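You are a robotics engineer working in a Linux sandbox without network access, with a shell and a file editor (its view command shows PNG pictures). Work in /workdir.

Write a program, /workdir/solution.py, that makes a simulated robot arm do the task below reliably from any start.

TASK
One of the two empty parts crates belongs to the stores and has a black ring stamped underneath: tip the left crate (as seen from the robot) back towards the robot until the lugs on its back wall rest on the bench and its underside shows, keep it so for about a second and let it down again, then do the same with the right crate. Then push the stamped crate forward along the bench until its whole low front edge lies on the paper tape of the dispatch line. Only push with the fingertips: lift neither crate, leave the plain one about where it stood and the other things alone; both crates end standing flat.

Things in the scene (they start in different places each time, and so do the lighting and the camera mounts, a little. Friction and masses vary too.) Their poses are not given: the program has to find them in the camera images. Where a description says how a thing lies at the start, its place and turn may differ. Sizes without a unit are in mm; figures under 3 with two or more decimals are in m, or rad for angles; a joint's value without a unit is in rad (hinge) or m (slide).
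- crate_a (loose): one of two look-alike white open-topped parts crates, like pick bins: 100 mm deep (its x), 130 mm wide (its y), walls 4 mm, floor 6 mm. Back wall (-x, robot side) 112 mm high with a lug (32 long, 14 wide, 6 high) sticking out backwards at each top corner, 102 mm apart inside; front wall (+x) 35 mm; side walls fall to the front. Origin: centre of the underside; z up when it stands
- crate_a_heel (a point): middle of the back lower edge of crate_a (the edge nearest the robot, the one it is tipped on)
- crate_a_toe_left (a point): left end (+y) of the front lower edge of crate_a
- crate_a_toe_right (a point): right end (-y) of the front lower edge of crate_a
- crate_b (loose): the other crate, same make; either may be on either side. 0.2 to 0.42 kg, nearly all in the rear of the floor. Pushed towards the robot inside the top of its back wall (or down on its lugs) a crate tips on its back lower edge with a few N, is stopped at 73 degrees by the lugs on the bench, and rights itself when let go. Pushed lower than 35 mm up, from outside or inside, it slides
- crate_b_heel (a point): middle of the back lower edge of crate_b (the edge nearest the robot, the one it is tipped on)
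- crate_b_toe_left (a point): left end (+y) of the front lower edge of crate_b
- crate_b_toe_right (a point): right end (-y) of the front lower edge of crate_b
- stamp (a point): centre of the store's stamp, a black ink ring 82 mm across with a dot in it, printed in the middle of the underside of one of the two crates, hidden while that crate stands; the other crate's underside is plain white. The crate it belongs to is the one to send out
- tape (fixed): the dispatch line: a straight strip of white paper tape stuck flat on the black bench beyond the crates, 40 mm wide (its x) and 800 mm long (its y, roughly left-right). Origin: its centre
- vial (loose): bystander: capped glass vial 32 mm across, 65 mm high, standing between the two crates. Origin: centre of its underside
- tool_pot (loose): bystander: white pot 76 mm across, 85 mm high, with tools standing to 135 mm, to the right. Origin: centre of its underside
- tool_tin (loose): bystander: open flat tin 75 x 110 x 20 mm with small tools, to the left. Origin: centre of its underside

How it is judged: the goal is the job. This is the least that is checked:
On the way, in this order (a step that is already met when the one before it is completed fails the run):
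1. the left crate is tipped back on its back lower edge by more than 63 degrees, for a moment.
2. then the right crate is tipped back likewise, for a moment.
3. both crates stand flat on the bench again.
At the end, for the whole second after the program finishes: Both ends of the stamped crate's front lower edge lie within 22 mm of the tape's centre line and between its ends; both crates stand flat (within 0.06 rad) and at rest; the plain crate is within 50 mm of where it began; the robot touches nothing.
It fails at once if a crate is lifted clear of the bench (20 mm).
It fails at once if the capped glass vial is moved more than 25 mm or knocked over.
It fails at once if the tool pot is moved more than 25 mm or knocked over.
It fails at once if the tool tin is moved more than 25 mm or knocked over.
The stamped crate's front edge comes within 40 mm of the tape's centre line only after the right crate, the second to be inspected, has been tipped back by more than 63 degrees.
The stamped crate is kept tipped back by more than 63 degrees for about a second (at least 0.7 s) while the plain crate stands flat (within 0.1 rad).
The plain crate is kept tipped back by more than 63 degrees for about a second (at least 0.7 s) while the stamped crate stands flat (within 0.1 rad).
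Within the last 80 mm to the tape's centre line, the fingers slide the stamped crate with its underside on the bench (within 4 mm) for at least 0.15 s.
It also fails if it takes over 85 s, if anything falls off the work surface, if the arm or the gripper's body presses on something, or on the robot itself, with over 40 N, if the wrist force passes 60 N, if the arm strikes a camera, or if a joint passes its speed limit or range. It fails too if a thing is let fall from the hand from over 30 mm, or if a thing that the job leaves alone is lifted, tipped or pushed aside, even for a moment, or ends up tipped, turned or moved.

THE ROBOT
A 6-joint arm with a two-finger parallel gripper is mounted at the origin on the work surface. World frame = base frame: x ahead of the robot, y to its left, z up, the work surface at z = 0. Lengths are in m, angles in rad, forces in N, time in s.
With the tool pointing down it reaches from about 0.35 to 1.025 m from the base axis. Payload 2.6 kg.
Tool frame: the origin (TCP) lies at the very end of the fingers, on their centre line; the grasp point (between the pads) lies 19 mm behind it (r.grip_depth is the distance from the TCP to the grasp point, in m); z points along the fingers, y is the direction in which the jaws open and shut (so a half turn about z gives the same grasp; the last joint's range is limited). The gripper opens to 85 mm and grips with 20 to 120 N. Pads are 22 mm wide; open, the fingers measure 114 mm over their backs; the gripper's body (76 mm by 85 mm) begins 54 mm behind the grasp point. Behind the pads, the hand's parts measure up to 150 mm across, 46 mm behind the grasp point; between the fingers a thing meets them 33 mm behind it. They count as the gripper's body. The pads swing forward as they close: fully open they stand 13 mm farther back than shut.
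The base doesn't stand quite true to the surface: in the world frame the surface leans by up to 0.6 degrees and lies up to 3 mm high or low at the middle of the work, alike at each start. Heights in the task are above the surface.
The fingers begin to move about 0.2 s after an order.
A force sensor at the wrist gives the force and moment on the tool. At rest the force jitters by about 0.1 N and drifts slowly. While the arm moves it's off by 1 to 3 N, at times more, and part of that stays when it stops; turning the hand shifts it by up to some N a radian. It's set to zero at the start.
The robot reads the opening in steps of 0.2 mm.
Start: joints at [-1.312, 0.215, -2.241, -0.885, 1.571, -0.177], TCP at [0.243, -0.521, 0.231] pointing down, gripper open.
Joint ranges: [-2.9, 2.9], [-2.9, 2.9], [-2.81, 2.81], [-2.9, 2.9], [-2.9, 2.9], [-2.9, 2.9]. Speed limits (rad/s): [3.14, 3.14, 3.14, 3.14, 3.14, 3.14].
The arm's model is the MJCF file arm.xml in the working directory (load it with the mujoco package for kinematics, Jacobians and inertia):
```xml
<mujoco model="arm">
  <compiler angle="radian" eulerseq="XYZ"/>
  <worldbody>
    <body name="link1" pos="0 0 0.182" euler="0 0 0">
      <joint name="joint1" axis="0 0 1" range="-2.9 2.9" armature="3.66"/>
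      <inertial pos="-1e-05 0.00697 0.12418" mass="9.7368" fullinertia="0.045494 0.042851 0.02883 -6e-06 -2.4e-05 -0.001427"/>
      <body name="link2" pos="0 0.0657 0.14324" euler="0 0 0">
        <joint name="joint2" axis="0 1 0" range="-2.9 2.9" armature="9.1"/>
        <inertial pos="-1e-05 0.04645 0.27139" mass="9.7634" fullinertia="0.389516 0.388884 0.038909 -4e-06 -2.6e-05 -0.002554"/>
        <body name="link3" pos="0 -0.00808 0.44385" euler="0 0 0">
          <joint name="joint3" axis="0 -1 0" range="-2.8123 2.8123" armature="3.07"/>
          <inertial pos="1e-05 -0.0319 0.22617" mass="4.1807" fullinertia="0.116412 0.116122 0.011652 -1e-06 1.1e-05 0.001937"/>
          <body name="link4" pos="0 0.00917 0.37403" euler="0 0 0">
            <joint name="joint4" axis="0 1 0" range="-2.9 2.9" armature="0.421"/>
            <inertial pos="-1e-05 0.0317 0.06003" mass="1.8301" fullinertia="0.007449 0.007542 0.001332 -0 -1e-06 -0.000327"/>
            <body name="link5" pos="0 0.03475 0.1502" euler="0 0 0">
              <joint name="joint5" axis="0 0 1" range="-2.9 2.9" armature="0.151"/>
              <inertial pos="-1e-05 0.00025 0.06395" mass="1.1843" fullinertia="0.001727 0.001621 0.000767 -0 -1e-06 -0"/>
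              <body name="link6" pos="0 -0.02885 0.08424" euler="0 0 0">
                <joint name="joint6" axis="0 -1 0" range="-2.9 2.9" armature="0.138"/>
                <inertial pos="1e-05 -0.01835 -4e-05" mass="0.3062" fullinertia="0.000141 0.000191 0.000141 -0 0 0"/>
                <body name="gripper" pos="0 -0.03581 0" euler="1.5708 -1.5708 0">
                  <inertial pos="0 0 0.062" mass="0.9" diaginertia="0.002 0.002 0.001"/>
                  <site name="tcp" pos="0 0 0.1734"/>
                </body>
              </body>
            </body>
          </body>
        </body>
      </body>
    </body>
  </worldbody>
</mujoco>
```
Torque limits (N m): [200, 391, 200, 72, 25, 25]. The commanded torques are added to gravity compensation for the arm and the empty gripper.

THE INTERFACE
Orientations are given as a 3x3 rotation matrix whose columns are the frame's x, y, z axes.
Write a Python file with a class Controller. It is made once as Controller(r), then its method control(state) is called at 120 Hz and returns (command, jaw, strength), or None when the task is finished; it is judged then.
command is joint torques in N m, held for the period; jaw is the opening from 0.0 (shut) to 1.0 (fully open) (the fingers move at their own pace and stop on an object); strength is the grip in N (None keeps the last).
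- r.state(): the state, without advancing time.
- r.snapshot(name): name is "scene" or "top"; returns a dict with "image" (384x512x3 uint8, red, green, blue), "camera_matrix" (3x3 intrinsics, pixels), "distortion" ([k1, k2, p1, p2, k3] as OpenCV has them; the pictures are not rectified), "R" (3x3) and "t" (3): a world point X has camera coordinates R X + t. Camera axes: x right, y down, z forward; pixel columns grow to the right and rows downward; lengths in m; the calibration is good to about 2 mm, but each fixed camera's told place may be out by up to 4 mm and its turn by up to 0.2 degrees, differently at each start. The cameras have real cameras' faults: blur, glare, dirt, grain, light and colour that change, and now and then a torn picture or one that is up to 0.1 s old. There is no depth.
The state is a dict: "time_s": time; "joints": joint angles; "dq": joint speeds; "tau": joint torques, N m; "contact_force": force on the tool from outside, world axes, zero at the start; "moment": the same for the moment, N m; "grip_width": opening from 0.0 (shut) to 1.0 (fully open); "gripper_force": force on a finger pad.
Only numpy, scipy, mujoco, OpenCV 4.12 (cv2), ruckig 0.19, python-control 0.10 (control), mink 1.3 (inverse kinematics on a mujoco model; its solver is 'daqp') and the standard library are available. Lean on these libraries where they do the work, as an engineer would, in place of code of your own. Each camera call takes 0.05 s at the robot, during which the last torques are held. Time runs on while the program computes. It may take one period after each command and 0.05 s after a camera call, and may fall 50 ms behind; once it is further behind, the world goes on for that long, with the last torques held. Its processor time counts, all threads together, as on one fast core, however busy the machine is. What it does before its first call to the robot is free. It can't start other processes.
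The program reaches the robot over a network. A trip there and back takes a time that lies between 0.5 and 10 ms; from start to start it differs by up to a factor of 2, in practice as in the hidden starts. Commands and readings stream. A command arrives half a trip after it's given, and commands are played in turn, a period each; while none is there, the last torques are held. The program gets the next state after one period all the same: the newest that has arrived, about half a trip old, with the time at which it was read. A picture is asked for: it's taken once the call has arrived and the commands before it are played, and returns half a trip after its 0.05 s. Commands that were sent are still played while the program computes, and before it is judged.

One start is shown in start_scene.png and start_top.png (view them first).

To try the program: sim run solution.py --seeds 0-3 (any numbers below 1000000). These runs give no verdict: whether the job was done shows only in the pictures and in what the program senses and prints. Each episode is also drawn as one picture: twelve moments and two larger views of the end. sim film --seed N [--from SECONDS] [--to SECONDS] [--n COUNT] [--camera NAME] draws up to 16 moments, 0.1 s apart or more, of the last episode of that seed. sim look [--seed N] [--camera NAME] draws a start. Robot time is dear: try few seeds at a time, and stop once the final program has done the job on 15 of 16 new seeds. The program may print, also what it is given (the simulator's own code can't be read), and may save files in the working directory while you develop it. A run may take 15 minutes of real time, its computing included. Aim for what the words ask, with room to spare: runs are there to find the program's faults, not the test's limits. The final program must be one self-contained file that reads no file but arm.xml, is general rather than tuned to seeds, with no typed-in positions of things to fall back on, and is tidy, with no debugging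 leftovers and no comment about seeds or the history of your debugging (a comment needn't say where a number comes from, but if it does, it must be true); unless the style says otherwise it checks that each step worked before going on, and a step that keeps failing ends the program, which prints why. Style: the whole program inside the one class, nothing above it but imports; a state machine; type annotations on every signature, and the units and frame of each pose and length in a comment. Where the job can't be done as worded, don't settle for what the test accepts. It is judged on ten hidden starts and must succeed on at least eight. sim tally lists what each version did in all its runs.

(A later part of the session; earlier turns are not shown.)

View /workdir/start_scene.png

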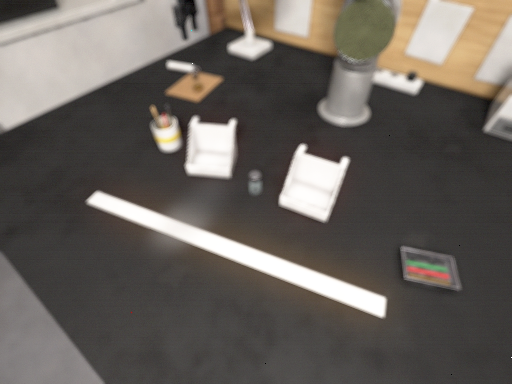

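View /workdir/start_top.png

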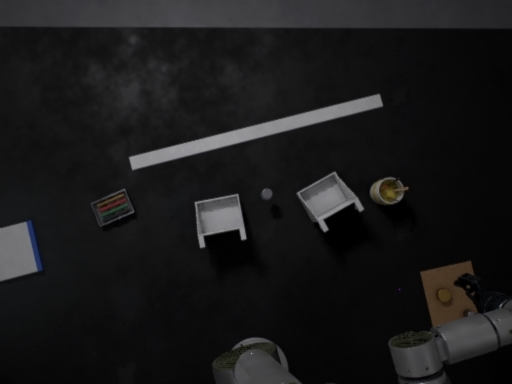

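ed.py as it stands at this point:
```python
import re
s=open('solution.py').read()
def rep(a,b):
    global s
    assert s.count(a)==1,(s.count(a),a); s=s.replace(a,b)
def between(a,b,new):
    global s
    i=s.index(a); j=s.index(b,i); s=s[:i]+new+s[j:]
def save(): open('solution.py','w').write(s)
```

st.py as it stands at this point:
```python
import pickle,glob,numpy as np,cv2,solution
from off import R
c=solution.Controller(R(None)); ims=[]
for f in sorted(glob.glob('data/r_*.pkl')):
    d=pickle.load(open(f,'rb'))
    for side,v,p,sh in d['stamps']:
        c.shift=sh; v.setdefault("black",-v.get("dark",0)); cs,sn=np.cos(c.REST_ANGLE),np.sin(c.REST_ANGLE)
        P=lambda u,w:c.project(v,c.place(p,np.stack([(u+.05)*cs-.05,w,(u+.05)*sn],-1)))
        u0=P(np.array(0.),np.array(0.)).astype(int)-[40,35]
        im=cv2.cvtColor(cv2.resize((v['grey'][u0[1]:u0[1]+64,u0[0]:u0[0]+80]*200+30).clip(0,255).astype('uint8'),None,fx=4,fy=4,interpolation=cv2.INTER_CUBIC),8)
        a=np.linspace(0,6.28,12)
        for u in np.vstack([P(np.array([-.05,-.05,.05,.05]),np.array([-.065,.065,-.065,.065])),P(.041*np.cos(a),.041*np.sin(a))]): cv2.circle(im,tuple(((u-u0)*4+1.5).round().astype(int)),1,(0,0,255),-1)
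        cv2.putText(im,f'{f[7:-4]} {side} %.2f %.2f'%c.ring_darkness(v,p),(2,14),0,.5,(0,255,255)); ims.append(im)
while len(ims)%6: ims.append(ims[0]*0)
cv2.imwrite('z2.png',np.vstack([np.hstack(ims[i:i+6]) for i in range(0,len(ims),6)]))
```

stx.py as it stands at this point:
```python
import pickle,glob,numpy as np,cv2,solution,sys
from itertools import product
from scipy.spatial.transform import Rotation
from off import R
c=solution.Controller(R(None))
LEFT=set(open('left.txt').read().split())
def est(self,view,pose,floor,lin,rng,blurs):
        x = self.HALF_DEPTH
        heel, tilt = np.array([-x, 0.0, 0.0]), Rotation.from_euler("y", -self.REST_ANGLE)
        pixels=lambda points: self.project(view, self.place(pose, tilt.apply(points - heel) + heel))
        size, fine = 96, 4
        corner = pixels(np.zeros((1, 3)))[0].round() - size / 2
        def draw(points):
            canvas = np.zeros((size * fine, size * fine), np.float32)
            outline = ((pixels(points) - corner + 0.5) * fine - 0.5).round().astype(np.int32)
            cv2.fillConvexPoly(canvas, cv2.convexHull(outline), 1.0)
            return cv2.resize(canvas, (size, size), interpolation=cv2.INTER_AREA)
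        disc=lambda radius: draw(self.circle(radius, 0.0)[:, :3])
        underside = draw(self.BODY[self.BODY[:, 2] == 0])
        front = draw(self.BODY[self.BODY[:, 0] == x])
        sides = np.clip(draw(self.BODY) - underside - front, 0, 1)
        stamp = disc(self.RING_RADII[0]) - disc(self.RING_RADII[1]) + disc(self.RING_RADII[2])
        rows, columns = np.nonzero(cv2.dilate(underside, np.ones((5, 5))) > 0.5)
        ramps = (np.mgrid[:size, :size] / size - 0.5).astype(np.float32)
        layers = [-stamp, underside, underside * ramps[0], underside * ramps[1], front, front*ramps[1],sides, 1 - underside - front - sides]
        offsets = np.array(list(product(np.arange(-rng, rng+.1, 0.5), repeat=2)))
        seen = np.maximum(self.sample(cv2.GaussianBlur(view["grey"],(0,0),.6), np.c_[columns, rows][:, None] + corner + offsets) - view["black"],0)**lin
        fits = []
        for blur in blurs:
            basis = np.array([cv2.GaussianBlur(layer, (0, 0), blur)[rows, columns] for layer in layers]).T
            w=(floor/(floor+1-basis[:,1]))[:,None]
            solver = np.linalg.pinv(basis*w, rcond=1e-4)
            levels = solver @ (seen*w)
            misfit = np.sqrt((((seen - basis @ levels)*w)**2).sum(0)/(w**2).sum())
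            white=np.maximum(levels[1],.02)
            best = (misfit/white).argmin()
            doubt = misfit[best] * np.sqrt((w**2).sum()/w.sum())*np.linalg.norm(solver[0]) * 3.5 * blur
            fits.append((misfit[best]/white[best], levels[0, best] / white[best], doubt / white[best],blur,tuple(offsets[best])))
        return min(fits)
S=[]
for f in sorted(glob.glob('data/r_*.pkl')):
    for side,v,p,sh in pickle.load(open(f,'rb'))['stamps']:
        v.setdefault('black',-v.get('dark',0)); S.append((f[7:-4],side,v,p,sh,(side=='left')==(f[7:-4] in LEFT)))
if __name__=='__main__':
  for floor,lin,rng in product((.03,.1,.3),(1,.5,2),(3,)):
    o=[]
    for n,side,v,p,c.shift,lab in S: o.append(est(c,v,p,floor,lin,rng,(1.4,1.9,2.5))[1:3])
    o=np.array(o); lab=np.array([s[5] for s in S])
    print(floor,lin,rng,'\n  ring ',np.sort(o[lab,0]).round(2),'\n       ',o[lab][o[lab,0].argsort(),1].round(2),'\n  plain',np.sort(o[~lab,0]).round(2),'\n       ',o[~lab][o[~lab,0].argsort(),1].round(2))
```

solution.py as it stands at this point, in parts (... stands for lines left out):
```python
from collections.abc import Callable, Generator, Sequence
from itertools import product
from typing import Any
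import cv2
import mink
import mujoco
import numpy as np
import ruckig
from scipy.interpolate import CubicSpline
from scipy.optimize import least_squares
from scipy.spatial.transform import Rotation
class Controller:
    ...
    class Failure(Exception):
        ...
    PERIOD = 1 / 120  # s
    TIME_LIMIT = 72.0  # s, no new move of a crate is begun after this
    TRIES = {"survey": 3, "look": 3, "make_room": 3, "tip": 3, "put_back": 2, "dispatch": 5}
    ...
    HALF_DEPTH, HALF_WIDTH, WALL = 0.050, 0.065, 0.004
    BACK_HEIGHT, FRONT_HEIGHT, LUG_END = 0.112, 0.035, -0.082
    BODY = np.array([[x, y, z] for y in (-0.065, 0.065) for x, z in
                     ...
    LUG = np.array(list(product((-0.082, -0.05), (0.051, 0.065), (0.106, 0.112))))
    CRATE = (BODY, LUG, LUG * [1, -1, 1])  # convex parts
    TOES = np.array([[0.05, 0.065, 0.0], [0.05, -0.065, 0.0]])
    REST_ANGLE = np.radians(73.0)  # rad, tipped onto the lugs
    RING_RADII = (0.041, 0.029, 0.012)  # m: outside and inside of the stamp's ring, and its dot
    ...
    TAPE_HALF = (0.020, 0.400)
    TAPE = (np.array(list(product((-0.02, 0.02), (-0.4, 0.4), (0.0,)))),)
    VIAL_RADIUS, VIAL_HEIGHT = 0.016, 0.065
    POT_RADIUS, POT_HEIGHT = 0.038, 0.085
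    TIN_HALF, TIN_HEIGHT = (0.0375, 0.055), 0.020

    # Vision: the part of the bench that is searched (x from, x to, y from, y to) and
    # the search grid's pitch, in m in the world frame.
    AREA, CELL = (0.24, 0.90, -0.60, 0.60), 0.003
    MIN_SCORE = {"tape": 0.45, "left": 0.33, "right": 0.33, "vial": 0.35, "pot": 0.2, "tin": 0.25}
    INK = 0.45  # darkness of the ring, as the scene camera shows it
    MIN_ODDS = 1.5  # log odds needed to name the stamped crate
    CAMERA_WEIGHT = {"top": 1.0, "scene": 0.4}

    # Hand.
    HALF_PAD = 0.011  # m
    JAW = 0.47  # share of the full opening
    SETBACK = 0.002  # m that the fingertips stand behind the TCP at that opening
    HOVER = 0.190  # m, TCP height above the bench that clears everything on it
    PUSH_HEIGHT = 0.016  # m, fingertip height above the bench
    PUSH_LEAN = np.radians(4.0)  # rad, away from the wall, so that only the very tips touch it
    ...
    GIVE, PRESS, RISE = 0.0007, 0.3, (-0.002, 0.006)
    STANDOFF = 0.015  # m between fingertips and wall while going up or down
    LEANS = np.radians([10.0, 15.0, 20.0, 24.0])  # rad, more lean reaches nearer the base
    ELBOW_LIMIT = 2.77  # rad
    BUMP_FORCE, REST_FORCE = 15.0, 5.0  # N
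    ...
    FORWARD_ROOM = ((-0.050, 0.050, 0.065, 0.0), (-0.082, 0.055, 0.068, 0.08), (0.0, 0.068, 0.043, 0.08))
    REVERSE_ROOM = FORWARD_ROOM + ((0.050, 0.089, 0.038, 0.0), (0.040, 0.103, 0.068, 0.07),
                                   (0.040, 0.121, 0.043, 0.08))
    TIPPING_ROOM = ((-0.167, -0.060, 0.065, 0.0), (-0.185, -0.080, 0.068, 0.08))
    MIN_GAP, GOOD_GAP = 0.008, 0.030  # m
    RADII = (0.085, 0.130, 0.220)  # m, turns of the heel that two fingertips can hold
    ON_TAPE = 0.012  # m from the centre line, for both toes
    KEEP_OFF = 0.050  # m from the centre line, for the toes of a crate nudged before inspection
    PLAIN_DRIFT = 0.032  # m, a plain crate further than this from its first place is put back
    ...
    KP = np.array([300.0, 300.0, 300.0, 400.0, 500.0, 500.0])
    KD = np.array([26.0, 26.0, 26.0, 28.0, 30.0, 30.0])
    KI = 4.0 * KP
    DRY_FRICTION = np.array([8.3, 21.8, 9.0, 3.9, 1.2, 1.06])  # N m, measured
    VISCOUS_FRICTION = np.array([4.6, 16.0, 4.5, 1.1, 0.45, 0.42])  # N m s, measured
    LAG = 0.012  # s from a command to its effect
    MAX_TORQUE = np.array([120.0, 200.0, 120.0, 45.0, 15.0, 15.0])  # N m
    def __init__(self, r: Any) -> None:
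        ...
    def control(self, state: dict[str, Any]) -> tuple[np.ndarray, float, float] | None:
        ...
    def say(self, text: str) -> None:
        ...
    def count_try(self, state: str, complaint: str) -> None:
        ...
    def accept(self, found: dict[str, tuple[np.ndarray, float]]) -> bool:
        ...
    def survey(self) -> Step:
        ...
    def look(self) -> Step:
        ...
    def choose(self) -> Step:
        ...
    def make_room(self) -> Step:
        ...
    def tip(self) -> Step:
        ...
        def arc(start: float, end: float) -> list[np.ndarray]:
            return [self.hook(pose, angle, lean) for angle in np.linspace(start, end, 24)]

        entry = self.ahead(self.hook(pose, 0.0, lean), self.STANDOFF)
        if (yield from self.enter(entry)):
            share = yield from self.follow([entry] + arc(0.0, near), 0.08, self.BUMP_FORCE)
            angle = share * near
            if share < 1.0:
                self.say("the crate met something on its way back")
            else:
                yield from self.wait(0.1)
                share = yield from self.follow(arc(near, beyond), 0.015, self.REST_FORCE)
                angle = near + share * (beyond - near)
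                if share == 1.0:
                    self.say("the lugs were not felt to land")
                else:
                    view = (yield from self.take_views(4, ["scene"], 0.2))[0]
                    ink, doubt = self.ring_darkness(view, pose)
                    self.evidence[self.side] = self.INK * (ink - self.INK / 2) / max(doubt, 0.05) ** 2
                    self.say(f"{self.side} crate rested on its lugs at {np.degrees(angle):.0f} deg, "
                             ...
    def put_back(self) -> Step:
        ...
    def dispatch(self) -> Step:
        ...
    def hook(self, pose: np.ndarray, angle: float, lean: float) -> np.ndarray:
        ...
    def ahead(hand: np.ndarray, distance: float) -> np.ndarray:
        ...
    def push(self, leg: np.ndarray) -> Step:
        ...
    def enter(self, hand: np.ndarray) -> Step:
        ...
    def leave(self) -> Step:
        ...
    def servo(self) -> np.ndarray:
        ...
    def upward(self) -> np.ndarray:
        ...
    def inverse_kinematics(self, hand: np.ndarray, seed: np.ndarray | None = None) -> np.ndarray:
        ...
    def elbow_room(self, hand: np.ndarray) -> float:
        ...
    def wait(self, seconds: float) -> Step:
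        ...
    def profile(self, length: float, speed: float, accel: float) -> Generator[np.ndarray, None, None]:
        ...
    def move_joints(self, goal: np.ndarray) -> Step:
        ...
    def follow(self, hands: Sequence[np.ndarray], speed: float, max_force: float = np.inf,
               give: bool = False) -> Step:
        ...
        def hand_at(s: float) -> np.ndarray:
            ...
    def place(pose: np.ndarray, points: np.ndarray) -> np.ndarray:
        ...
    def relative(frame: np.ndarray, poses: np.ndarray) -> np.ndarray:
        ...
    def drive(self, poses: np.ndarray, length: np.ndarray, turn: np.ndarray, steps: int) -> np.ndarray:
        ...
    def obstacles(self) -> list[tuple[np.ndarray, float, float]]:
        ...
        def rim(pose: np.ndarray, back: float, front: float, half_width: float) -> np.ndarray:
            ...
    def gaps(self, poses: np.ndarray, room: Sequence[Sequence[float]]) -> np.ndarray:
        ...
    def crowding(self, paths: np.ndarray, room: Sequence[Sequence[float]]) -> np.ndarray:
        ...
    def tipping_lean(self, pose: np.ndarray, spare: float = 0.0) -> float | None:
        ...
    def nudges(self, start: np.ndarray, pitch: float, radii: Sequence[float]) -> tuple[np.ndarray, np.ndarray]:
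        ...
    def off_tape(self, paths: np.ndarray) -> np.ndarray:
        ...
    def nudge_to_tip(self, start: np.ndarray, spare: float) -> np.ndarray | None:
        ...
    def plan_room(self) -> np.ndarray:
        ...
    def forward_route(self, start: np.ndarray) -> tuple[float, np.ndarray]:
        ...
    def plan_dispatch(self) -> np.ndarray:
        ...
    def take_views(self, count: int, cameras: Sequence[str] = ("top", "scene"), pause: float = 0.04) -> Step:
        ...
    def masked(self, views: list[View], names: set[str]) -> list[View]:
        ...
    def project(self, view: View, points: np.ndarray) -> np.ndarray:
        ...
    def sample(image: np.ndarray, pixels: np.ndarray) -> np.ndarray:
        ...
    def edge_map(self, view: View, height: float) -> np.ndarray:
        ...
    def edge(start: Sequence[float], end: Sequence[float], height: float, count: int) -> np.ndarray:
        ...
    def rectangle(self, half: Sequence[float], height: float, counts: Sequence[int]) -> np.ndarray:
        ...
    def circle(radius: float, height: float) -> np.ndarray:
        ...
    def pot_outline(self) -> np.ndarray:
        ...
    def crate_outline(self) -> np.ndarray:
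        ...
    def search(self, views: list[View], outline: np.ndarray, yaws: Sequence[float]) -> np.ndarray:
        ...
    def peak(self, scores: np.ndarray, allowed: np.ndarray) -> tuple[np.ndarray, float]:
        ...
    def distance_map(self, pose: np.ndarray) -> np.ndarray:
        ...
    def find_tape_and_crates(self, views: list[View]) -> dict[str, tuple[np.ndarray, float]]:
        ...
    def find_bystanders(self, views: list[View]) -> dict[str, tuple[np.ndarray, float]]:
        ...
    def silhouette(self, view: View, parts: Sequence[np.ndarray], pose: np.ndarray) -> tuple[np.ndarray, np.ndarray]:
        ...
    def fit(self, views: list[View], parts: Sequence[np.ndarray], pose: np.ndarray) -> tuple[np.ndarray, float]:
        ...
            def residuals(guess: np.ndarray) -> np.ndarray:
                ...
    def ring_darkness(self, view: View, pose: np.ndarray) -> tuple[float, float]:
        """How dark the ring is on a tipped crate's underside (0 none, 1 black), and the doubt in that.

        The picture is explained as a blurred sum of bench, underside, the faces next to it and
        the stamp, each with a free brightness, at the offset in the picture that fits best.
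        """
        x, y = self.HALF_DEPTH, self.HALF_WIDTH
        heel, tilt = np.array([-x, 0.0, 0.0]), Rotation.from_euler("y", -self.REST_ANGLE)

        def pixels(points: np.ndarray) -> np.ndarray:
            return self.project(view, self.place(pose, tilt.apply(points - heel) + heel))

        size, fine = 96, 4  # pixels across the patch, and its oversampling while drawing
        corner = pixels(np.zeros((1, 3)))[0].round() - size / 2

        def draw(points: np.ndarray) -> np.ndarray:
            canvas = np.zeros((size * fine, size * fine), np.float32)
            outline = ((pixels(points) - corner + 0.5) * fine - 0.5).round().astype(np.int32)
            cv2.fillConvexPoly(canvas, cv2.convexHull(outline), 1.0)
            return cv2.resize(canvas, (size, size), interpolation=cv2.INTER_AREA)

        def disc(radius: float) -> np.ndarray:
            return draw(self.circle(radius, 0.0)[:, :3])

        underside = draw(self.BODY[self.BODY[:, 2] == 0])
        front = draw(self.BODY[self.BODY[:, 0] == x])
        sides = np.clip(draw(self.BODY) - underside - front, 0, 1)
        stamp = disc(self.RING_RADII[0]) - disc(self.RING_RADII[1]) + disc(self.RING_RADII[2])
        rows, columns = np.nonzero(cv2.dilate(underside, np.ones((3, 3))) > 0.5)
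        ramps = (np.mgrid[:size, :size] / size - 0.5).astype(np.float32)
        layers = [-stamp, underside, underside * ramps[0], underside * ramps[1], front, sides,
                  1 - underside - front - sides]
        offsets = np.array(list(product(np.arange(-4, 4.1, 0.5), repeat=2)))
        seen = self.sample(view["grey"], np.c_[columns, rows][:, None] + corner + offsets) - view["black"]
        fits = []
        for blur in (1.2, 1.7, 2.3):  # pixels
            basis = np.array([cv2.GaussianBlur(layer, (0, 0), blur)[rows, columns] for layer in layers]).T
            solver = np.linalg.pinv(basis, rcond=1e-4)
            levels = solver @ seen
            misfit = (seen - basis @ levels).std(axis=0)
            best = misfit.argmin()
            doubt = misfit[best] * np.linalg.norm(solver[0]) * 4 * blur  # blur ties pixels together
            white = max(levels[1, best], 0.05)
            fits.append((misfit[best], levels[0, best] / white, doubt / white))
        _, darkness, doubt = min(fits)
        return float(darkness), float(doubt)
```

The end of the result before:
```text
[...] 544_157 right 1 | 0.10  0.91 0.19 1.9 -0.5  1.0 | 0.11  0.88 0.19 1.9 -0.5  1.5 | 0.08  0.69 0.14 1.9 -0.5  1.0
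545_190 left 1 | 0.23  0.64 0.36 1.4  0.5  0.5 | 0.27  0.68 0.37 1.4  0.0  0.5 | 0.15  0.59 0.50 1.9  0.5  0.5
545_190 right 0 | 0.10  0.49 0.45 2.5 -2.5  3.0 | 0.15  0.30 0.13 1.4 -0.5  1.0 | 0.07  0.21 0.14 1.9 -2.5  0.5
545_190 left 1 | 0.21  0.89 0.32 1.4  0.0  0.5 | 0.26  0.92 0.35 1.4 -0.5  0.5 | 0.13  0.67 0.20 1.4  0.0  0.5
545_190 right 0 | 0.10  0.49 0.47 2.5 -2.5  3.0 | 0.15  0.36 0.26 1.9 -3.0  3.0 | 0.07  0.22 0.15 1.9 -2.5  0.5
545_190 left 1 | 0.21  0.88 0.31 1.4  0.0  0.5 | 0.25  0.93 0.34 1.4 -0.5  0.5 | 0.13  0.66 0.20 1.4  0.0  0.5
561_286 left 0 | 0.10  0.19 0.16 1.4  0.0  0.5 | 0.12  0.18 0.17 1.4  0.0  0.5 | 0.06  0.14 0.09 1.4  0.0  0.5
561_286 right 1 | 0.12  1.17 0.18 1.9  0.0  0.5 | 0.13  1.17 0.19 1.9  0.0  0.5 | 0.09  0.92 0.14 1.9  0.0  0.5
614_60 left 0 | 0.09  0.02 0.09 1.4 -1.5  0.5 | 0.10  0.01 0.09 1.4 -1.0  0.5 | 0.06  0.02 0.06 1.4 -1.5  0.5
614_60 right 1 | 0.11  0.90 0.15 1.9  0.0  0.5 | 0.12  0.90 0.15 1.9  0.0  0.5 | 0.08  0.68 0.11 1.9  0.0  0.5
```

```bash
cd /workdir; python - <<'E'
s=open('stx.py').read()
s=s.replace("def est(self,view,pose,floor,lin,rng,blurs):","def est(self,view,pose,floor,lin,rng,blurs,nu=2,nf=4,pr=.02):")
s=s.replace("layers = [-stamp, underside, underside * ramps[0], underside * ramps[1], front, front*ramps[1],sides, 1 - underside - front - sides]","""a=ramps[1]*4
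        layers = [-stamp, underside, underside * ramps[0], sides, 1 - underside - front - sides]+[underside*a**k for k in range(1,nu+1)]+[front*a**k for k in range(nf+1)]""")
s=s.replace("white=np.maximum(levels[1],.02)","white=np.maximum(levels[1],.01); pen=1+pr*(offsets**2).sum(1)").replace("(misfit/white).argmin()","(pen*misfit/white).argmin()").replace("fits.append((misfit","fits.append((pen[best]*misfit")
i=s.index("  for floor,lin,rng")
s=s[:i]+'''  for floor,nu,nf in product((.05,.15),(1,2),(1,5)):
    o=[]
    for n,side,v,p,c.shift,lab in S: o.append(est(c,v,p,floor,2.2,3,(1.4,1.9),nu,nf)[1:3])
    o=np.array(o); lab=np.array([s[5] for s in S])
    print(floor,nu,nf,'\\n  ring ',np.sort(o[lab,0]).round(2),'\\n       ',o[lab][o[lab,0].argsort(),1].round(2),'\\n  plain',np.sort(o[~lab,0]).round(2),'\\n       ',o[~lab][o[~lab,0].argsort(),1].round(2))
'''
open('stx.py','w').write(s)
E
python stx.py
```

```text
0.05 1 1 
  ring  [0.69 0.76 0.76 0.85 0.88 0.89 0.89 0.9  0.91 0.98 1.02 1.06 1.07 1.17] 
        [0.36 0.17 1.08 0.13 0.31 0.32 0.16 0.15 0.19 0.11 0.35 0.17 0.07 0.18] 
  plain [-0.23 -0.1  -0.06 -0.06 -0.04 -0.03  0.01  0.02  0.06  0.18  0.19  0.36  0.4 ] 
        [0.19 0.11 0.07 0.06 0.09 0.03 0.06 0.09 0.15 0.22 0.16 0.23 0.25]
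0.05 1 5 
  ring  [0.67 0.7  0.76 0.85 0.89 0.9  0.9  0.91 0.91 0.98 1.01 1.06 1.07 1.17] 
        [0.34 1.13 0.17 0.13 0.16 0.29 0.29 0.15 0.19 0.11 0.35 0.18 0.07 0.18] 
  plain [-0.22 -0.11 -0.06 -0.06 -0.04 -0.03  0.01  0.01  0.06  0.14  0.19  0.32  0.37] 
        [0.19 0.11 0.06 0.06 0.03 0.09 0.06 0.09 0.15 0.18 0.16 0.21 0.23]
0.05 2 1 
  ring  [0.6  0.72 0.76 0.81 0.89 0.9  0.9  0.9  0.92 0.96 0.99 1.05 1.05 1.16] 
        [1.06 0.36 0.2  0.13 0.19 0.19 0.36 0.23 0.34 0.14 0.21 0.08 0.32 0.24] 
  plain [-0.14 -0.09 -0.04 -0.03 -0.03 -0.02 -0.    0.    0.01  0.01  0.03  0.11  0.13] 
        [0.2  0.13 0.04 0.11 0.07 0.07 0.06 0.07 0.09 0.12 0.12 0.11 0.19]
0.05 2 5 
  ring  [0.55 0.76 0.81 0.89 0.9  0.9  0.97 0.98 1.   1.04 1.05 1.16 1.22 1.22] 
        [1.02 0.2  0.13 0.19 0.19 0.23 0.14 0.21 0.64 0.32 0.08 0.24 0.62 0.54] 
  plain [-0.19 -0.14 -0.06 -0.04 -0.04 -0.03 -0.01 -0.    0.01  0.01  0.02  0.1   0.12] 
        [0.21 0.2  0.13 0.04 0.11 0.07 0.07 0.06 0.09 0.08 0.1  0.11 0.18]
0.15 1 1 
  ring  [0.69 0.77 0.78 0.86 0.86 0.88 0.91 0.94 0.95 0.98 1.03 1.06 1.07 1.18] 
        [0.4  0.16 0.68 0.13 0.1  0.18 0.16 0.38 0.37 0.11 0.33 0.06 0.16 0.2 ] 
  plain [-0.24 -0.12 -0.07 -0.07 -0.07 -0.04  0.01  0.02  0.09  0.14  0.17  0.31  0.48] 
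        [0.18 0.07 0.09 0.06 0.06 0.04 0.09 0.07 0.14 0.14 0.18 0.15 0.28]
0.15 1 5 
  ring  [0.65 0.72 0.77 0.86 0.87 0.88 0.89 0.89 0.9  0.99 1.   1.06 1.06 1.17] 
        [0.33 0.71 0.16 0.1  0.13 0.18 0.16 0.28 0.28 0.11 0.33 0.06 0.16 0.2 ] 
  plain [-0.23 -0.14 -0.08 -0.06 -0.06 -0.04  0.01  0.03  0.08  0.16  0.18  0.36  0.44] 
        [0.18 0.12 0.06 0.06 0.08 0.03 0.09 0.07 0.14 0.18 0.19 0.22 0.23]
0.15 2 1 
  ring  [0.62 0.69 0.76 0.82 0.86 0.89 0.89 0.96 0.97 0.98 0.99 1.04 1.08 1.17] 
        [0.69 0.47 0.22 0.13 0.25 0.22 0.16 0.52 0.15 0.23 0.48 0.08 0.35 0.28] 
  plain [-0.18 -0.13 -0.03 -0.03 -0.02 -0.02 -0.02 -0.01 -0.    0.01  0.02  0.12  0.13] 
        [0.19 0.21 0.05 0.2  0.08 0.12 0.08 0.09 0.07 0.09 0.2  0.14 0.23]
0.15 2 5 
  ring  [0.57 0.77 0.82 0.85 0.87 0.89 0.97 0.98 1.01 1.04 1.06 1.17 1.22 1.25] 
        [0.66 0.21 0.13 0.25 0.22 0.16 0.15 0.23 0.6  0.08 0.34 0.28 0.63 0.56] 
  plain [-0.13 -0.09 -0.03 -0.03 -0.02 -0.02 -0.01 -0.01 -0.01 -0.    0.02  0.12  0.13] 
        [0.21 0.13 0.05 0.12 0.07 0.07 0.08 0.13 0.14 0.07 0.08 0.14 0.22]
```

```bash
cd /workdir; cat > e7.py <<'E'
from ed import *
import ed
i=ed.s.index('        rows, columns = np.nonzero(cv2.dilate'); ed.s=ed.s[:i]+'''        down, across = (np.mgrid[:size, :size] * 4 / size - 2).astype(np.float32)
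        layers = [-stamp, underside, underside * down, underside * across, underside * across ** 2,
                  front, front * across, sides, 1 - underside - front - sides]
        rows, columns = np.nonzero(cv2.dilate(underside, np.ones((5, 5))) > 0.5)
        offsets = np.array(list(product(np.arange(-3, 3.1, 0.5), repeat=2)))  # pixels
        grey = self.sample(cv2.GaussianBlur(view["grey"], (0, 0), 0.6),
                           np.c_[columns, rows][:, None] + corner + offsets)
        light = np.maximum(grey - view["black"], 0) ** 2.2  # undoes the camera's gamma
        fits = []
        for blur in (1.4, 1.9):  # pixels
            basis = np.array([cv2.GaussianBlur(layer, (0, 0), blur)[rows, columns] for layer in layers]).T
            # Pixels that the neighbouring faces bleed into count for less.
            weights = 0.05 / (1.05 - basis[:, 1:2])
            solver = np.linalg.pinv(basis * weights, rcond=1e-4)
            levels = solver @ (light * weights)
            paper = np.maximum(levels[1], 0.01)
            misfit = np.linalg.norm((light - basis @ levels) * weights, axis=0) / paper
            cost = misfit / np.linalg.norm(weights) * (1 + 0.02 * (offsets ** 2).sum(axis=1))
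            best = cost.argmin()
            # Blur ties neighbouring pixels together, which widens the doubt.
            doubt = 3.5 * blur * np.linalg.norm(solver[0]) * misfit[best] / np.sqrt(weights.sum())
            fits.append((cost[best], levels[0, best] / paper[best], doubt))
        _, darkness, doubt = min(fits)
        return float(darkness), float(doubt)
'''
rep('''the stamp, each with a free brightness, at the offset in the picture that fits best.''','''the stamp, each with a free brightness and smooth shading, at the offset that fits best.''')
rep("        x, y = self.HALF_DEPTH, self.HALF_WIDTH\n        heel","        x = self.HALF_DEPTH\n        heel")
rep('INK = 0.45  # darkness of the ring, as the scene camera shows it','INK = 0.9  # share of the light that the ring takes away')
rep('''                    self.evidence[self.side] = self.INK * (ink - self.INK / 2) / max(doubt, 0.05) ** 2
''','''                    lead = np.clip(ink, 0.0, self.INK) - self.INK / 2
                    self.evidence[self.side] = self.INK * lead / max(doubt, 0.1) ** 2
''')
save()
E
python e7.py; python st.py; cat solution.py
```

```text
from collections.abc import Callable, Generator, Sequence
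from itertools import product
from typing import Any

import cv2
import mink
import mujoco
import numpy as np
import ruckig
from scipy.interpolate import CubicSpline
from scipy.optimize import least_squares
from scipy.spatial.transform import Rotation


class Controller:
    """Tips two crates to look underneath, then pushes the stamped one onto the tape.

    Lengths are in m, angles in rad, forces in N and times in s throughout.
    A pose is (x, y, yaw) on the bench in the world frame. A hand pose is
    (x, y, z, yaw, lean) of the TCP in the world frame: the jaws open across the
    heading `yaw`, and `lean` tilts the wrist from upright towards that heading.
    The crate frame has its origin at the centre of the underside, x to the low
    front wall and z up. The tape frame has its origin at the tape's centre and x
    across it, away from the robot.

    Each state is a generator that yields once a control period and returns the
    name of the next state:
    survey -> choose -> (make_room | tip | put_back | dispatch) -> look -> choose ... -> done.
    """

    Step = Generator[None, None, Any]
    View = dict[str, Any]

    class Failure(Exception):
        """A fault that ends the program."""

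    PERIOD = 1 / 120  # s
    TIME_LIMIT = 72.0  # s, no new move of a crate is begun after this
    TRIES = {"survey": 3, "look": 3, "make_room": 3, "tip": 3, "put_back": 2, "dispatch": 5}

    # Crate, in m in the crate frame.
    HALF_DEPTH, HALF_WIDTH, WALL = 0.050, 0.065, 0.004
    BACK_HEIGHT, FRONT_HEIGHT, LUG_END = 0.112, 0.035, -0.082
    BODY = np.array([[x, y, z] for y in (-0.065, 0.065) for x, z in
                     ((-0.05, 0), (0.05, 0), (0.05, 0.035), (-0.043, 0.112), (-0.05, 0.112))])
    LUG = np.array(list(product((-0.082, -0.05), (0.051, 0.065), (0.106, 0.112))))
    CRATE = (BODY, LUG, LUG * [1, -1, 1])  # convex parts
    TOES = np.array([[0.05, 0.065, 0.0], [0.05, -0.065, 0.0]])
    REST_ANGLE = np.radians(73.0)  # rad, tipped onto the lugs
    RING_RADII = (0.041, 0.029, 0.012)  # m: outside and inside of the stamp's ring, and its dot

    # The other things, in m in their own frames.
    TAPE_HALF = (0.020, 0.400)
    TAPE = (np.array(list(product((-0.02, 0.02), (-0.4, 0.4), (0.0,)))),)
    VIAL_RADIUS, VIAL_HEIGHT = 0.016, 0.065
    POT_RADIUS, POT_HEIGHT = 0.038, 0.085
    TIN_HALF, TIN_HEIGHT = (0.0375, 0.055), 0.020

    # Vision: the part of the bench that is searched (x from, x to, y from, y to) and
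    # the search grid's pitch, in m in the world frame.
    AREA, CELL = (0.24, 0.90, -0.60, 0.60), 0.003
    MIN_SCORE = {"tape": 0.45, "left": 0.33, "right": 0.33, "vial": 0.35, "pot": 0.2, "tin": 0.25}
    INK = 0.9  # share of the light that the ring takes away
    MIN_ODDS = 1.5  # log odds needed to name the stamped crate
    CAMERA_WEIGHT = {"top": 1.0, "scene": 0.4}

    # Hand.
    HALF_PAD = 0.011  # m
    JAW = 0.47  # share of the full opening
    SETBACK = 0.002  # m that the fingertips stand behind the TCP at that opening
    HOVER = 0.190  # m, TCP height above the bench that clears everything on it
    PUSH_HEIGHT = 0.016  # m, fingertip height above the bench
    PUSH_LEAN = np.radians(4.0)  # rad, away from the wall, so that only the very tips touch it
    # Fingers that drag a wall downwards wedge the crate and pitch it onto its toes, so while
    # pushing the hand rises at GIVE m/s for each N over PRESS, within RISE (m).
    GIVE, PRESS, RISE = 0.0007, 0.3, (-0.002, 0.006)
    STANDOFF = 0.015  # m between fingertips and wall while going up or down
    LEANS = np.radians([10.0, 15.0, 20.0, 24.0])  # rad, more lean reaches nearer the base
    ELBOW_LIMIT = 2.77  # rad
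    BUMP_FORCE, REST_FORCE = 15.0, 5.0  # N

    # Room taken by crate and hand: boxes (x from, x to, half width, lowest z) in m in the crate frame.
    FORWARD_ROOM = ((-0.050, 0.050, 0.065, 0.0), (-0.082, 0.055, 0.068, 0.08), (0.0, 0.068, 0.043, 0.08))
    REVERSE_ROOM = FORWARD_ROOM + ((0.050, 0.089, 0.038, 0.0), (0.040, 0.103, 0.068, 0.07),
                                   (0.040, 0.121, 0.043, 0.08))
    TIPPING_ROOM = ((-0.167, -0.060, 0.065, 0.0), (-0.185, -0.080, 0.068, 0.08))
    MIN_GAP, GOOD_GAP = 0.008, 0.030  # m
    RADII = (0.085, 0.130, 0.220)  # m, turns of the heel that two fingertips can hold
    ON_TAPE = 0.012  # m from the centre line, for both toes
    KEEP_OFF = 0.050  # m from the centre line, for the toes of a crate nudged before inspection
    PLAIN_DRIFT = 0.032  # m, a plain crate further than this from its first place is put back

    # Servo gains per unit inertia: 1/s^2, 1/s, 1/s^3.
    KP = np.array([300.0, 300.0, 300.0, 400.0, 500.0, 500.0])
    KD = np.array([26.0, 26.0, 26.0, 28.0, 30.0, 30.0])
    KI = 4.0 * KP
    DRY_FRICTION = np.array([8.3, 21.8, 9.0, 3.9, 1.2, 1.06])  # N m, measured
    VISCOUS_FRICTION = np.array([4.6, 16.0, 4.5, 1.1, 0.45, 0.42])  # N m s, measured
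    LAG = 0.012  # s from a command to its effect
    MAX_TORQUE = np.array([120.0, 200.0, 120.0, 45.0, 15.0, 15.0])  # N m

    def __init__(self, r: Any) -> None:
        self.r = r
        self.model = mujoco.MjModel.from_xml_path("arm.xml")
        self.data = mujoco.MjData(self.model)
        self.config = mink.Configuration(self.model)
        self.task = mink.FrameTask("tcp", "site", 1.0, 0.3, lm_damping=1e-3)
        # World x and y in m of each cell of the search grid.
        self.grid = np.meshgrid(np.arange(*self.AREA[:2], self.CELL),
                                np.arange(*self.AREA[2:], self.CELL), indexing="ij")
        self.poses: dict[str, np.ndarray] = {}
        self.first_poses: dict[str, np.ndarray] = {}
        self.shift = {"top": np.zeros(3), "scene": np.zeros(3)}  # m, world frame
        self.evidence: dict[str, float] = {}  # log odds that an inspected crate is the stamped one
        self.side = "left"
        self.tries: dict[tuple[str, str], int] = {}

        self.sensed = r.state()
        self.home = np.array(self.sensed["joints"])
        self.q_ref, self.dq_ref, self.ddq_ref = self.home.copy(), np.zeros(6), np.zeros(6)
        self.error_sum = np.zeros(6)
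        self.hand = np.zeros(5)  # hand pose last commanded by follow()
        self.force = np.zeros(3)  # N, world axes, smoothed

        self.states = {"survey": self.survey, "look": self.look, "choose": self.choose,
                       "make_room": self.make_room, "tip": self.tip, "put_back": self.put_back,
                       "dispatch": self.dispatch}
        self.running = self.survey()

    def control(self, state: dict[str, Any]) -> tuple[np.ndarray, float, float] | None:
        """Advances the state machine by one period."""
        self.sensed = state
        self.force += 0.25 * (np.asarray(state["contact_force"]) - self.force)
        try:
            next(self.running)
        except StopIteration as finished:
            if finished.value == "done":
                return None
            self.running = self.states[finished.value]()
        except self.Failure as failure:
            self.say(f"stopped: {failure}")
            return None
        return self.servo(), self.JAW, 20.0

    def say(self, text: str) -> None:
        print(f"[{self.sensed['time_s']:5.1f} s] {text}")

    def count_try(self, state: str, complaint: str) -> None:
        """Ends the program once a state has used up its tries on the present crate."""
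        key = (state, self.side)
        self.tries[key] = self.tries.get(key, 0) + 1
        if self.tries[key] > self.TRIES[state]:
            raise self.Failure(f"{complaint} in {self.TRIES[state]} tries")

    def accept(self, found: dict[str, tuple[np.ndarray, float]]) -> bool:
        """Keeps the poses found and tells whether all of them were seen clearly."""
        self.poses.update({name: pose for name, (pose, _) in found.items()})
        unsure = [name for name, (_, score) in found.items() if score < self.MIN_SCORE[name]]
        if unsure:
            self.say(f"not seen clearly: {', '.join(unsure)}")
        return not unsure

    # ------------------------------------------------------------------ states

    def survey(self) -> Step:
        """Finds everything on the bench and brings the two cameras into agreement."""
        self.count_try("survey", "could not find everything on the bench")
        yield from self.wait(0.3)
        views = yield from self.take_views(5)
        self.shift = {name: np.zeros(3) for name in self.shift}
        found = self.find_tape_and_crates(views)
        if not self.accept(found):
            return "survey"
        shapes = {"tape": self.TAPE, "left": self.CRATE, "right": self.CRATE}
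        gaps = []
        for name, parts in shapes.items():
            top, scene = (self.fit([view], parts, self.poses[name])[0]
                          for view in self.masked(views, set(shapes) - {name}))
            gaps.append(scene[:2] - top[:2])
        half_gap = np.append(np.median(gaps, axis=0) / 2, 0.0)
        self.shift = {"top": half_gap, "scene": -half_gap}
        if not self.accept(self.find_bystanders(self.masked(views, set()))):
            return "survey"
        for name, parts in shapes.items():
            self.poses[name] = self.fit(self.masked(views, set(self.poses) - {name}), parts, self.poses[name])[0]
        self.first_poses = dict(self.poses)
        self.say("found " + ", ".join(f"{n} {p.round(3)}" for n, p in self.poses.items()))
        return "choose"

    def look(self) -> Step:
        """Clears the view, checks that the crate just moved stands flat and finds its pose."""
        self.count_try("look", f"could not see the {self.side} crate standing flat")
        yield from self.move_joints(self.home)
        yield from self.wait(0.15)
        views = self.masked((yield from self.take_views(3)), set(self.poses) - {self.side})
        expected = self.poses[self.side]
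        scores = self.search(views, self.crate_outline(), expected[2] + np.arange(-0.63, 0.64, 0.07))
        pose, score = self.peak(scores, self.distance_map(expected) < 0.13)
        pose, matched = self.fit(views, self.CRATE, pose)
        if score < self.MIN_SCORE[self.side] or matched < 0.5:
            return "look"
        self.tries[("look", self.side)] = 0
        self.poses[self.side] = pose
        off = self.relative(expected, pose)
        self.say(f"{self.side} crate stands flat, ({off[0] * 1e3:.0f}, {off[1] * 1e3:.0f}) mm and "
                 f"{np.degrees(off[2]):.1f} deg from where it was expected")
        return "choose"

    def choose(self) -> Step:
        """Picks the next job from what is known so far."""
        yield
        if len(self.evidence) == 2 and abs(self.evidence["left"] - self.evidence["right"]) < self.MIN_ODDS:
            self.say("the pictures do not tell the crates apart; looking again")
            del self.evidence[min(self.evidence, key=lambda side: self.tries[("tip", side)])]
        unseen = [side for side in ("left", "right") if side not in self.evidence]
        if unseen:
            self.side = unseen[0]
            can_tip = self.tipping_lean(self.poses[self.side]) is not None
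            job = "tip" if can_tip else "make_room"
        else:
            plain, stamped = sorted(self.evidence, key=self.evidence.get)
            toes = self.place(self.relative(self.poses["tape"], self.poses[stamped]), self.TOES)
            if np.linalg.norm((self.poses[plain] - self.first_poses[plain])[:2]) > self.PLAIN_DRIFT:
                job, self.side = "put_back", plain
            elif (np.abs(toes[:, :2]) > [self.ON_TAPE, self.TAPE_HALF[1] - 0.008]).any():
                job, self.side = "dispatch", stamped
            else:
                self.say(f"done: the {stamped} crate's toes are {(toes[:, 0] * 1e3).round()} mm "
                         "from the tape's centre line")
                return "done"
        if self.sensed["time_s"] > self.TIME_LIMIT:
            raise self.Failure(f"no time left for '{job}' on the {self.side} crate")
        return job

    def make_room(self) -> Step:
        """Nudges a crate that cannot be tipped where it stands."""
        self.count_try("make_room", f"could not make room to tip the {self.side} crate")
        yield from self.push(self.plan_room())
        return "look"

    def tip(self) -> Step:
        """Tips the crate onto its lugs, photographs the underside and lets it down."""
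        self.count_try("tip", f"could not tip and read the {self.side} crate")
        pose = self.poses[self.side]
        lean = self.tipping_lean(pose)
        near, beyond = self.REST_ANGLE - np.radians(8.0), self.REST_ANGLE + np.radians(10.0)

        def arc(start: float, end: float) -> list[np.ndarray]:
            return [self.hook(pose, angle, lean) for angle in np.linspace(start, end, 24)]

        entry = self.ahead(self.hook(pose, 0.0, lean), self.STANDOFF)
        if (yield from self.enter(entry)):
            share = yield from self.follow([entry] + arc(0.0, near), 0.08, self.BUMP_FORCE)
            angle = share * near
            if share < 1.0:
                self.say("the crate met something on its way back")
            else:
                yield from self.wait(0.1)
                share = yield from self.follow(arc(near, beyond), 0.015, self.REST_FORCE)
                angle = near + share * (beyond - near)
                if share == 1.0:
                    self.say("the lugs were not felt to land")
                else:
                    view = (yield from self.take_views(4, ["scene"], 0.2))[0]
                    ink, doubt = self.ring_darkness(view, pose)
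                    lead = np.clip(ink, 0.0, self.INK) - self.INK / 2
                    self.evidence[self.side] = self.INK * lead / max(doubt, 0.1) ** 2
                    self.say(f"{self.side} crate rested on its lugs at {np.degrees(angle):.0f} deg, "
                             f"ring darkness {ink:.2f} +- {doubt:.2f}")
            yield from self.follow(arc(angle, 0.0) + [entry], 0.07)
        yield from self.leave()
        return "look"

    def put_back(self) -> Step:
        """Nudges the plain crate back towards where it first stood."""
        self.count_try("put_back", "could not put the plain crate back")
        paths, _ = self.nudges(self.poses[self.side], 0.004, self.RADII)
        if not len(paths):
            raise self.Failure("there is no free way to put the plain crate back")
        yield from self.push(paths[0])
        return "look"

    def dispatch(self) -> Step:
        """Pushes the stamped crate along the next leg of its way to the tape."""
        self.count_try("dispatch", "could not get the stamped crate onto the tape")
        yield from self.push(self.plan_dispatch())
        return "look"

    # ------------------------------------------------------------ hand motions

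    def hook(self, pose: np.ndarray, angle: float, lean: float) -> np.ndarray:
        """Hand pose with the fingertips inside the top of the back wall, tipped by `angle`.
< truncated lines 293-618 >
...meras:
            yield
            greys = [cv2.cvtColor(shot["image"], cv2.COLOR_RGB2GRAY).astype(np.float32) for shot in shots[name]]
            grey = np.median([grey / max(grey.mean(), 1.0) for grey in greys], axis=0)
            dark, white = np.percentile(grey[::3, ::3], [30, 99]).tolist()
            views.append({**shots[name][-1], "name": name, "grey": (grey - dark) / max(white - dark, 1e-3),
                          "black": -dark / max(white - dark, 1e-3), "usable": np.ones_like(grey), "edges": {}})
        return views

    def masked(self, views: list[View], names: set[str]) -> list[View]:
        """Copies of the views in which edges on or beside the named white things are not used."""
        shapes = {"tape": self.TAPE, "left": self.CRATE, "right": self.CRATE, "pot": (self.pot_outline()[:, :3],)}
        copies = []
        for view in views:
            usable = np.ones_like(view["grey"])
            for name in names & set(shapes):
                for part in shapes[name]:
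                    corners = self.project(view, self.place(self.poses[name], part))
                    cv2.fillConvexPoly(usable, cv2.convexHull(corners.round().astype(np.int32)), 0.0)
            copies.append({**view, "usable": cv2.erode(usable, np.ones((5, 5))), "edges": {}})
        return copies

    def project(self, view: View, points: np.ndarray) -> np.ndarray:
        """Pixels of world points; these lenses have only radial distortion."""
        camera = (points - self.shift[view["name"]]) @ view["R"].T + view["t"]
        rays = camera[..., :2] / camera[..., 2:]
        r2, (k1, k2, _, _, k3) = (rays ** 2).sum(axis=-1, keepdims=True), view["distortion"]
        matrix = view["camera_matrix"]
        return rays * (1 + r2 * (k1 + r2 * (k2 + r2 * k3))) * np.diag(matrix)[:2] + matrix[:2, 2]

    @staticmethod
    def sample(image: np.ndarray, pixels: np.ndarray) -> np.ndarray:
        return cv2.remap(image, pixels.astype(np.float32), None, cv2.INTER_LINEAR,
                         borderMode=cv2.BORDER_REPLICATE)

    def edge_map(self, view: View, height: float) -> np.ndarray:
        """Light-to-dark edge directions on the search grid, for edges `height` m above the bench."""
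        if height not in view["edges"]:
            pixels = self.project(view, np.dstack([*self.grid, np.full_like(self.grid[0], height)]))
            plan = cv2.GaussianBlur(self.sample(view["grey"], pixels), (0, 0), 1.0)
            slope = np.array(np.gradient(plan)) * self.sample(view["usable"], pixels)
            view["edges"][height] = -slope / (np.hypot(*slope) + 0.04)
        return view["edges"][height]

    @staticmethod
    def edge(start: Sequence[float], end: Sequence[float], height: float, count: int) -> np.ndarray:
        """Outline rows (x, y, z in m in the thing's frame, outward normal) along an anticlockwise edge."""
        span = np.subtract(end, start)
        normal = np.array([span[1], -span[0]]) / np.linalg.norm(span)
        return np.array([[*(start + span * (i + 0.5) / count), height, *normal] for i in range(count)])

    def rectangle(self, half: Sequence[float], height: float, counts: Sequence[int]) -> np.ndarray:
        x, y = half
        rows = np.vstack([self.edge((x, y), (-x, y), height, counts[0]),
                          self.edge((x, -y), (x, y), height, counts[1])])
        return np.vstack([rows, rows * [-1, -1, 1, -1, -1]])

    @staticmethod
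    def circle(radius: float, height: float) -> np.ndarray:
        angles = np.linspace(0, 2 * np.pi, 20, endpoint=False)
        normals = np.c_[np.cos(angles), np.sin(angles)]
        return np.c_[radius * normals, np.full(20, height), normals]

    def pot_outline(self) -> np.ndarray:
        return np.vstack([self.circle(self.POT_RADIUS, height) for height in (0.0, self.POT_HEIGHT)])

    def crate_outline(self) -> np.ndarray:
        x, y, top, lug_y = self.HALF_DEPTH, self.HALF_WIDTH, self.BACK_HEIGHT, self.LUG[0, 1]
        half = np.vstack([
            self.edge((x, 0), (x, y), self.FRONT_HEIGHT, 2), self.edge((x, 0), (x, y), 0.0, 2),
            self.edge((x, y), (-x, y), 0.0, 3), self.edge((-x, lug_y), (-x, 0), top, 3),
            self.edge((-x, y), (self.LUG_END, y), top, 2), self.edge((self.LUG_END, lug_y), (-x, lug_y), top, 2),
            self.edge((self.LUG_END, y), (self.LUG_END, lug_y), top, 1),
            [[0.045, y, self.FRONT_HEIGHT, 0, 1], [0.01, y, 0.065, 0, 1], [-0.015, y, 0.085, 0, 1]]])
        return np.vstack([half, half * [1, -1, 1, 1, -1]])

    def search(self, views: list[View], outline: np.ndarray, yaws: Sequence[float]) -> np.ndarray:
        """For each grid cell, the best match of the outline to the edges (1 at most) and its yaw."""
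        rows, columns = self.grid[0].shape
        pad = int(np.hypot(outline[:, 0], outline[:, 1]).max() / self.CELL) + 2
        maps = {height: np.pad(sum(self.edge_map(view, height) for view in views), ((0, 0), (pad, pad), (pad, pad)))
                for height in set(outline[:, 2])}
        best = np.full((2, rows, columns), -1.0, np.float32)
        for yaw in yaws:
            turn = np.array([0.0, 0.0, yaw])
            cells = np.round(self.place(turn, outline[:, :3])[:, :2] / self.CELL).astype(int) + pad
            normals = self.place(turn, np.pad(outline[:, 3:], ((0, 0), (0, 1)))).tolist()
            score = np.zeros((rows, columns), np.float32)
            for (i, j), normal, height in zip(cells, normals, outline[:, 2]):
                window = maps[height][:, i:i + rows, j:j + columns]
                score += normal[0] * window[0] + normal[1] * window[1]
            score /= len(outline) * len(views)
            best[1][score > best[0]] = yaw
            best[0] = np.maximum(best[0], score)
        return best

    def peak(self, scores: np.ndarray, allowed: np.ndarray) -> tuple[np.ndarray, float]:
        """Pose and score of the best match among the allowed grid cells."""
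        masked = np.where(allowed, scores[0], -1.0)
        cell = np.unravel_index(masked.argmax(), masked.shape)
        return np.array([self.grid[0][cell], self.grid[1][cell], scores[1][cell]]), float(masked[cell])

    def distance_map(self, pose: np.ndarray) -> np.ndarray:
        return np.hypot(self.grid[0] - pose[0], self.grid[1] - pose[1])

    def find_tape_and_crates(self, views: list[View]) -> dict[str, tuple[np.ndarray, float]]:
        """Rough poses and match scores of the tape and of the two crates on the robot's side of it."""
        x, y = self.grid
        scores = self.search(views, self.rectangle(self.TAPE_HALF, 0.0, (2, 16)), np.arange(-0.5, 0.6, 0.02))
        found = {"tape": self.peak(scores, x > 0)}
        tape = found["tape"][0]
        free = (x - tape[0]) * np.cos(tape[2]) + (y - tape[1]) * np.sin(tape[2]) < 0
        scores = self.search(views, self.crate_outline(), tape[2] + np.arange(-0.98, 0.99, 0.07))
        first = self.peak(scores, free)
        second = self.peak(scores, free & (self.distance_map(first[0]) > 0.1))
        found["right"], found["left"] = sorted((first, second), key=lambda crate: crate[0][1])
        return found

    def find_bystanders(self, views: list[View]) -> dict[str, tuple[np.ndarray, float]]:
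        """Poses and match scores of the vial between the crates and the pot and tin outside them."""
        x, y = self.grid
        left, right, tape = (self.poses[name] for name in ("left", "right", "tape"))
        free = ((self.distance_map(left) > 0.08) & (self.distance_map(right) > 0.08)
                & ((x - tape[0]) * np.cos(tape[2]) + (y - tape[1]) * np.sin(tape[2]) < 0.03))
        vial = self.circle(self.VIAL_RADIUS, self.VIAL_HEIGHT)
        tin = self.rectangle(self.TIN_HALF, self.TIN_HEIGHT, (5, 7))
        return {"vial": self.peak(self.search(views, vial, [0.0]), free & (y > right[1] - 0.05) & (y < left[1] + 0.05)),
                "pot": self.peak(self.search(views, self.pot_outline(), [0.0]), free & (y < right[1] - 0.05)),
                "tin": self.peak(self.search(views, tin, np.arange(-1.55, 1.56, 0.1)), free & (y > left[1]))}

    def silhouette(self, view: View, parts: Sequence[np.ndarray], pose: np.ndarray) -> tuple[np.ndarray, np.ndarray]:
        """Points on a thing's silhouette (m, its own frame) and their outward normals in the picture."""
        pixels = [self.project(view, self.place(pose, part)).astype(np.float32) for part in parts]
        hulls = [cv2.convexHull(corners, returnPoints=False)[:, 0] for corners in pixels]
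        points, normals = [], []
        for index, (part, corners, hull) in enumerate(zip(parts, pixels, hulls)):
            others = [pixels[i][hulls[i]] for i in range(len(parts)) if i != index]
            for a, b in zip(hull, np.roll(hull, -1)):
                span = corners[b] - corners[a]
                normal = np.array([span[1], -span[0]]) / np.linalg.norm(span)
                count = int(np.linalg.norm(span) / 3)
                for share in (np.arange(count) + 0.5) / max(count, 1):
                    outside = (corners[a] + share * span + 2 * normal).tolist()
                    if all(cv2.pointPolygonTest(other, outside, True) < -1.5 for other in others):
                        points.append(part[a] + share * (part[b] - part[a]))
                        normals.append(normal)
        return np.array(points), np.array(normals)

    def fit(self, views: list[View], parts: Sequence[np.ndarray], pose: np.ndarray) -> tuple[np.ndarray, float]:
        """Refines a pose on the silhouette's edges; also returns the share of them that fit.

        Each view gets a free swelling in pixels, since blur makes white things look larger.
        """
        unknown = np.r_[pose, np.zeros(len(views))]
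        images = [cv2.GaussianBlur(view["grey"], (0, 0), 0.7) for view in views]
        for reach in (4.5, 3.5, 3.0):  # pixels
            offsets = np.arange(-reach - 0.5, reach + 0.51, 0.25)
            matches, total = [], 0
            for view, image in zip(views, images):
                points, normals = self.silhouette(view, parts, unknown[:3])
                pixels = self.project(view, self.place(unknown, points))
                lines = pixels[:, None] + offsets[:, None] * normals[:, None]
                scans = self.sample(image, lines)
                # Squashing the highlights lets a wall in shade outweigh the lit rim above it.
                scans = np.tanh((scans - scans.min(axis=1, keepdims=True)) / 0.35)
                usable = self.sample(view["usable"], lines).min(axis=1) > 0.5
                drop = scans[:, :-4] - scans[:, 4:]
                strength, at = drop.max(axis=1), drop.argmax(axis=1)
                good = usable & (strength > 0.3 * np.percentile(strength, 75)) & (at > 0) & (at < drop.shape[1] - 1)
                weights = np.clip(drop - 0.7 * strength[:, None], 0, None) + 1e-9
                edges = pixels + normals * (weights @ offsets[2:-2] / weights.sum(axis=1))[:, None]
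                matches.append((view, points[good], normals[good], edges[good]))
                total += usable.sum()

            def residuals(guess: np.ndarray) -> np.ndarray:
                return np.concatenate([
                    self.CAMERA_WEIGHT[view["name"]]
                    * (((self.project(view, self.place(guess, points)) - edges) * normals).sum(axis=1) + swelling)
                    for (view, points, normals, edges), swelling in zip(matches, guess[3:])])

            result = least_squares(residuals, unknown, loss="cauchy", f_scale=0.5, max_nfev=12,
                                   x_scale=[0.003, 0.003, 0.05] + [1.0] * len(views))
            unknown = result.x
        return unknown[:3], float((np.abs(result.fun) < 1.0).sum() / total)

    def ring_darkness(self, view: View, pose: np.ndarray) -> tuple[float, float]:
        """How dark the ring is on a tipped crate's underside (0 none, 1 black), and the doubt in that.

        The picture is explained as a blurred sum of bench, underside, the faces next to it and
        the stamp, each with a free brightness and smooth shading, at the offset that fits best.
        """
        x = self.HALF_DEPTH
        heel, tilt = np.array([-x, 0.0, 0.0]), Rotation.from_euler("y", -self.REST_ANGLE)

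        def pixels(points: np.ndarray) -> np.ndarray:
            return self.project(view, self.place(pose, tilt.apply(points - heel) + heel))

        size, fine = 96, 4  # pixels across the patch, and its oversampling while drawing
        corner = pixels(np.zeros((1, 3)))[0].round() - size / 2

        def draw(points: np.ndarray) -> np.ndarray:
            canvas = np.zeros((size * fine, size * fine), np.float32)
            outline = ((pixels(points) - corner + 0.5) * fine - 0.5).round().astype(np.int32)
            cv2.fillConvexPoly(canvas, cv2.convexHull(outline), 1.0)
            return cv2.resize(canvas, (size, size), interpolation=cv2.INTER_AREA)

        def disc(radius: float) -> np.ndarray:
            return draw(self.circle(radius, 0.0)[:, :3])

        underside = draw(self.BODY[self.BODY[:, 2] == 0])
        front = draw(self.BODY[self.BODY[:, 0] == x])
        sides = np.clip(draw(self.BODY) - underside - front, 0, 1)
        stamp = disc(self.RING_RADII[0]) - disc(self.RING_RADII[1]) + disc(self.RING_RADII[2])
        down, across = (np.mgrid[:size, :size] * 4 / size - 2).astype(np.float32)
        layers = [-stamp, underside, underside * down, underside * across, underside * across ** 2,
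                  front, front * across, sides, 1 - underside - front - sides]
        rows, columns = np.nonzero(cv2.dilate(underside, np.ones((5, 5))) > 0.5)
        offsets = np.array(list(product(np.arange(-3, 3.1, 0.5), repeat=2)))  # pixels
        grey = self.sample(cv2.GaussianBlur(view["grey"], (0, 0), 0.6),
                           np.c_[columns, rows][:, None] + corner + offsets)
        light = np.maximum(grey - view["black"], 0) ** 2.2  # undoes the camera's gamma
        fits = []
        for blur in (1.4, 1.9):  # pixels
            basis = np.array([cv2.GaussianBlur(layer, (0, 0), blur)[rows, columns] for layer in layers]).T
            # Pixels that the neighbouring faces bleed into count for less.
            weights = 0.05 / (1.05 - basis[:, 1:2])
            solver = np.linalg.pinv(basis * weights, rcond=1e-4)
            levels = solver @ (light * weights)
            paper = np.maximum(levels[1], 0.01)
            misfit = np.linalg.norm((light - basis @ levels) * weights, axis=0) / paper
            cost = misfit / np.linalg.norm(weights) * (1 + 0.02 * (offsets ** 2).sum(axis=1))
            best = cost.argmin()
            # Blur ties neighbouring pixels together, which widens the doubt.
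            doubt = 3.5 * blur * np.linalg.norm(solver[0]) * misfit[best] / np.sqrt(weights.sum())
            fits.append((cost[best], levels[0, best] / paper[best], doubt))
        _, darkness, doubt = min(fits)
        return float(darkness), float(doubt)
```

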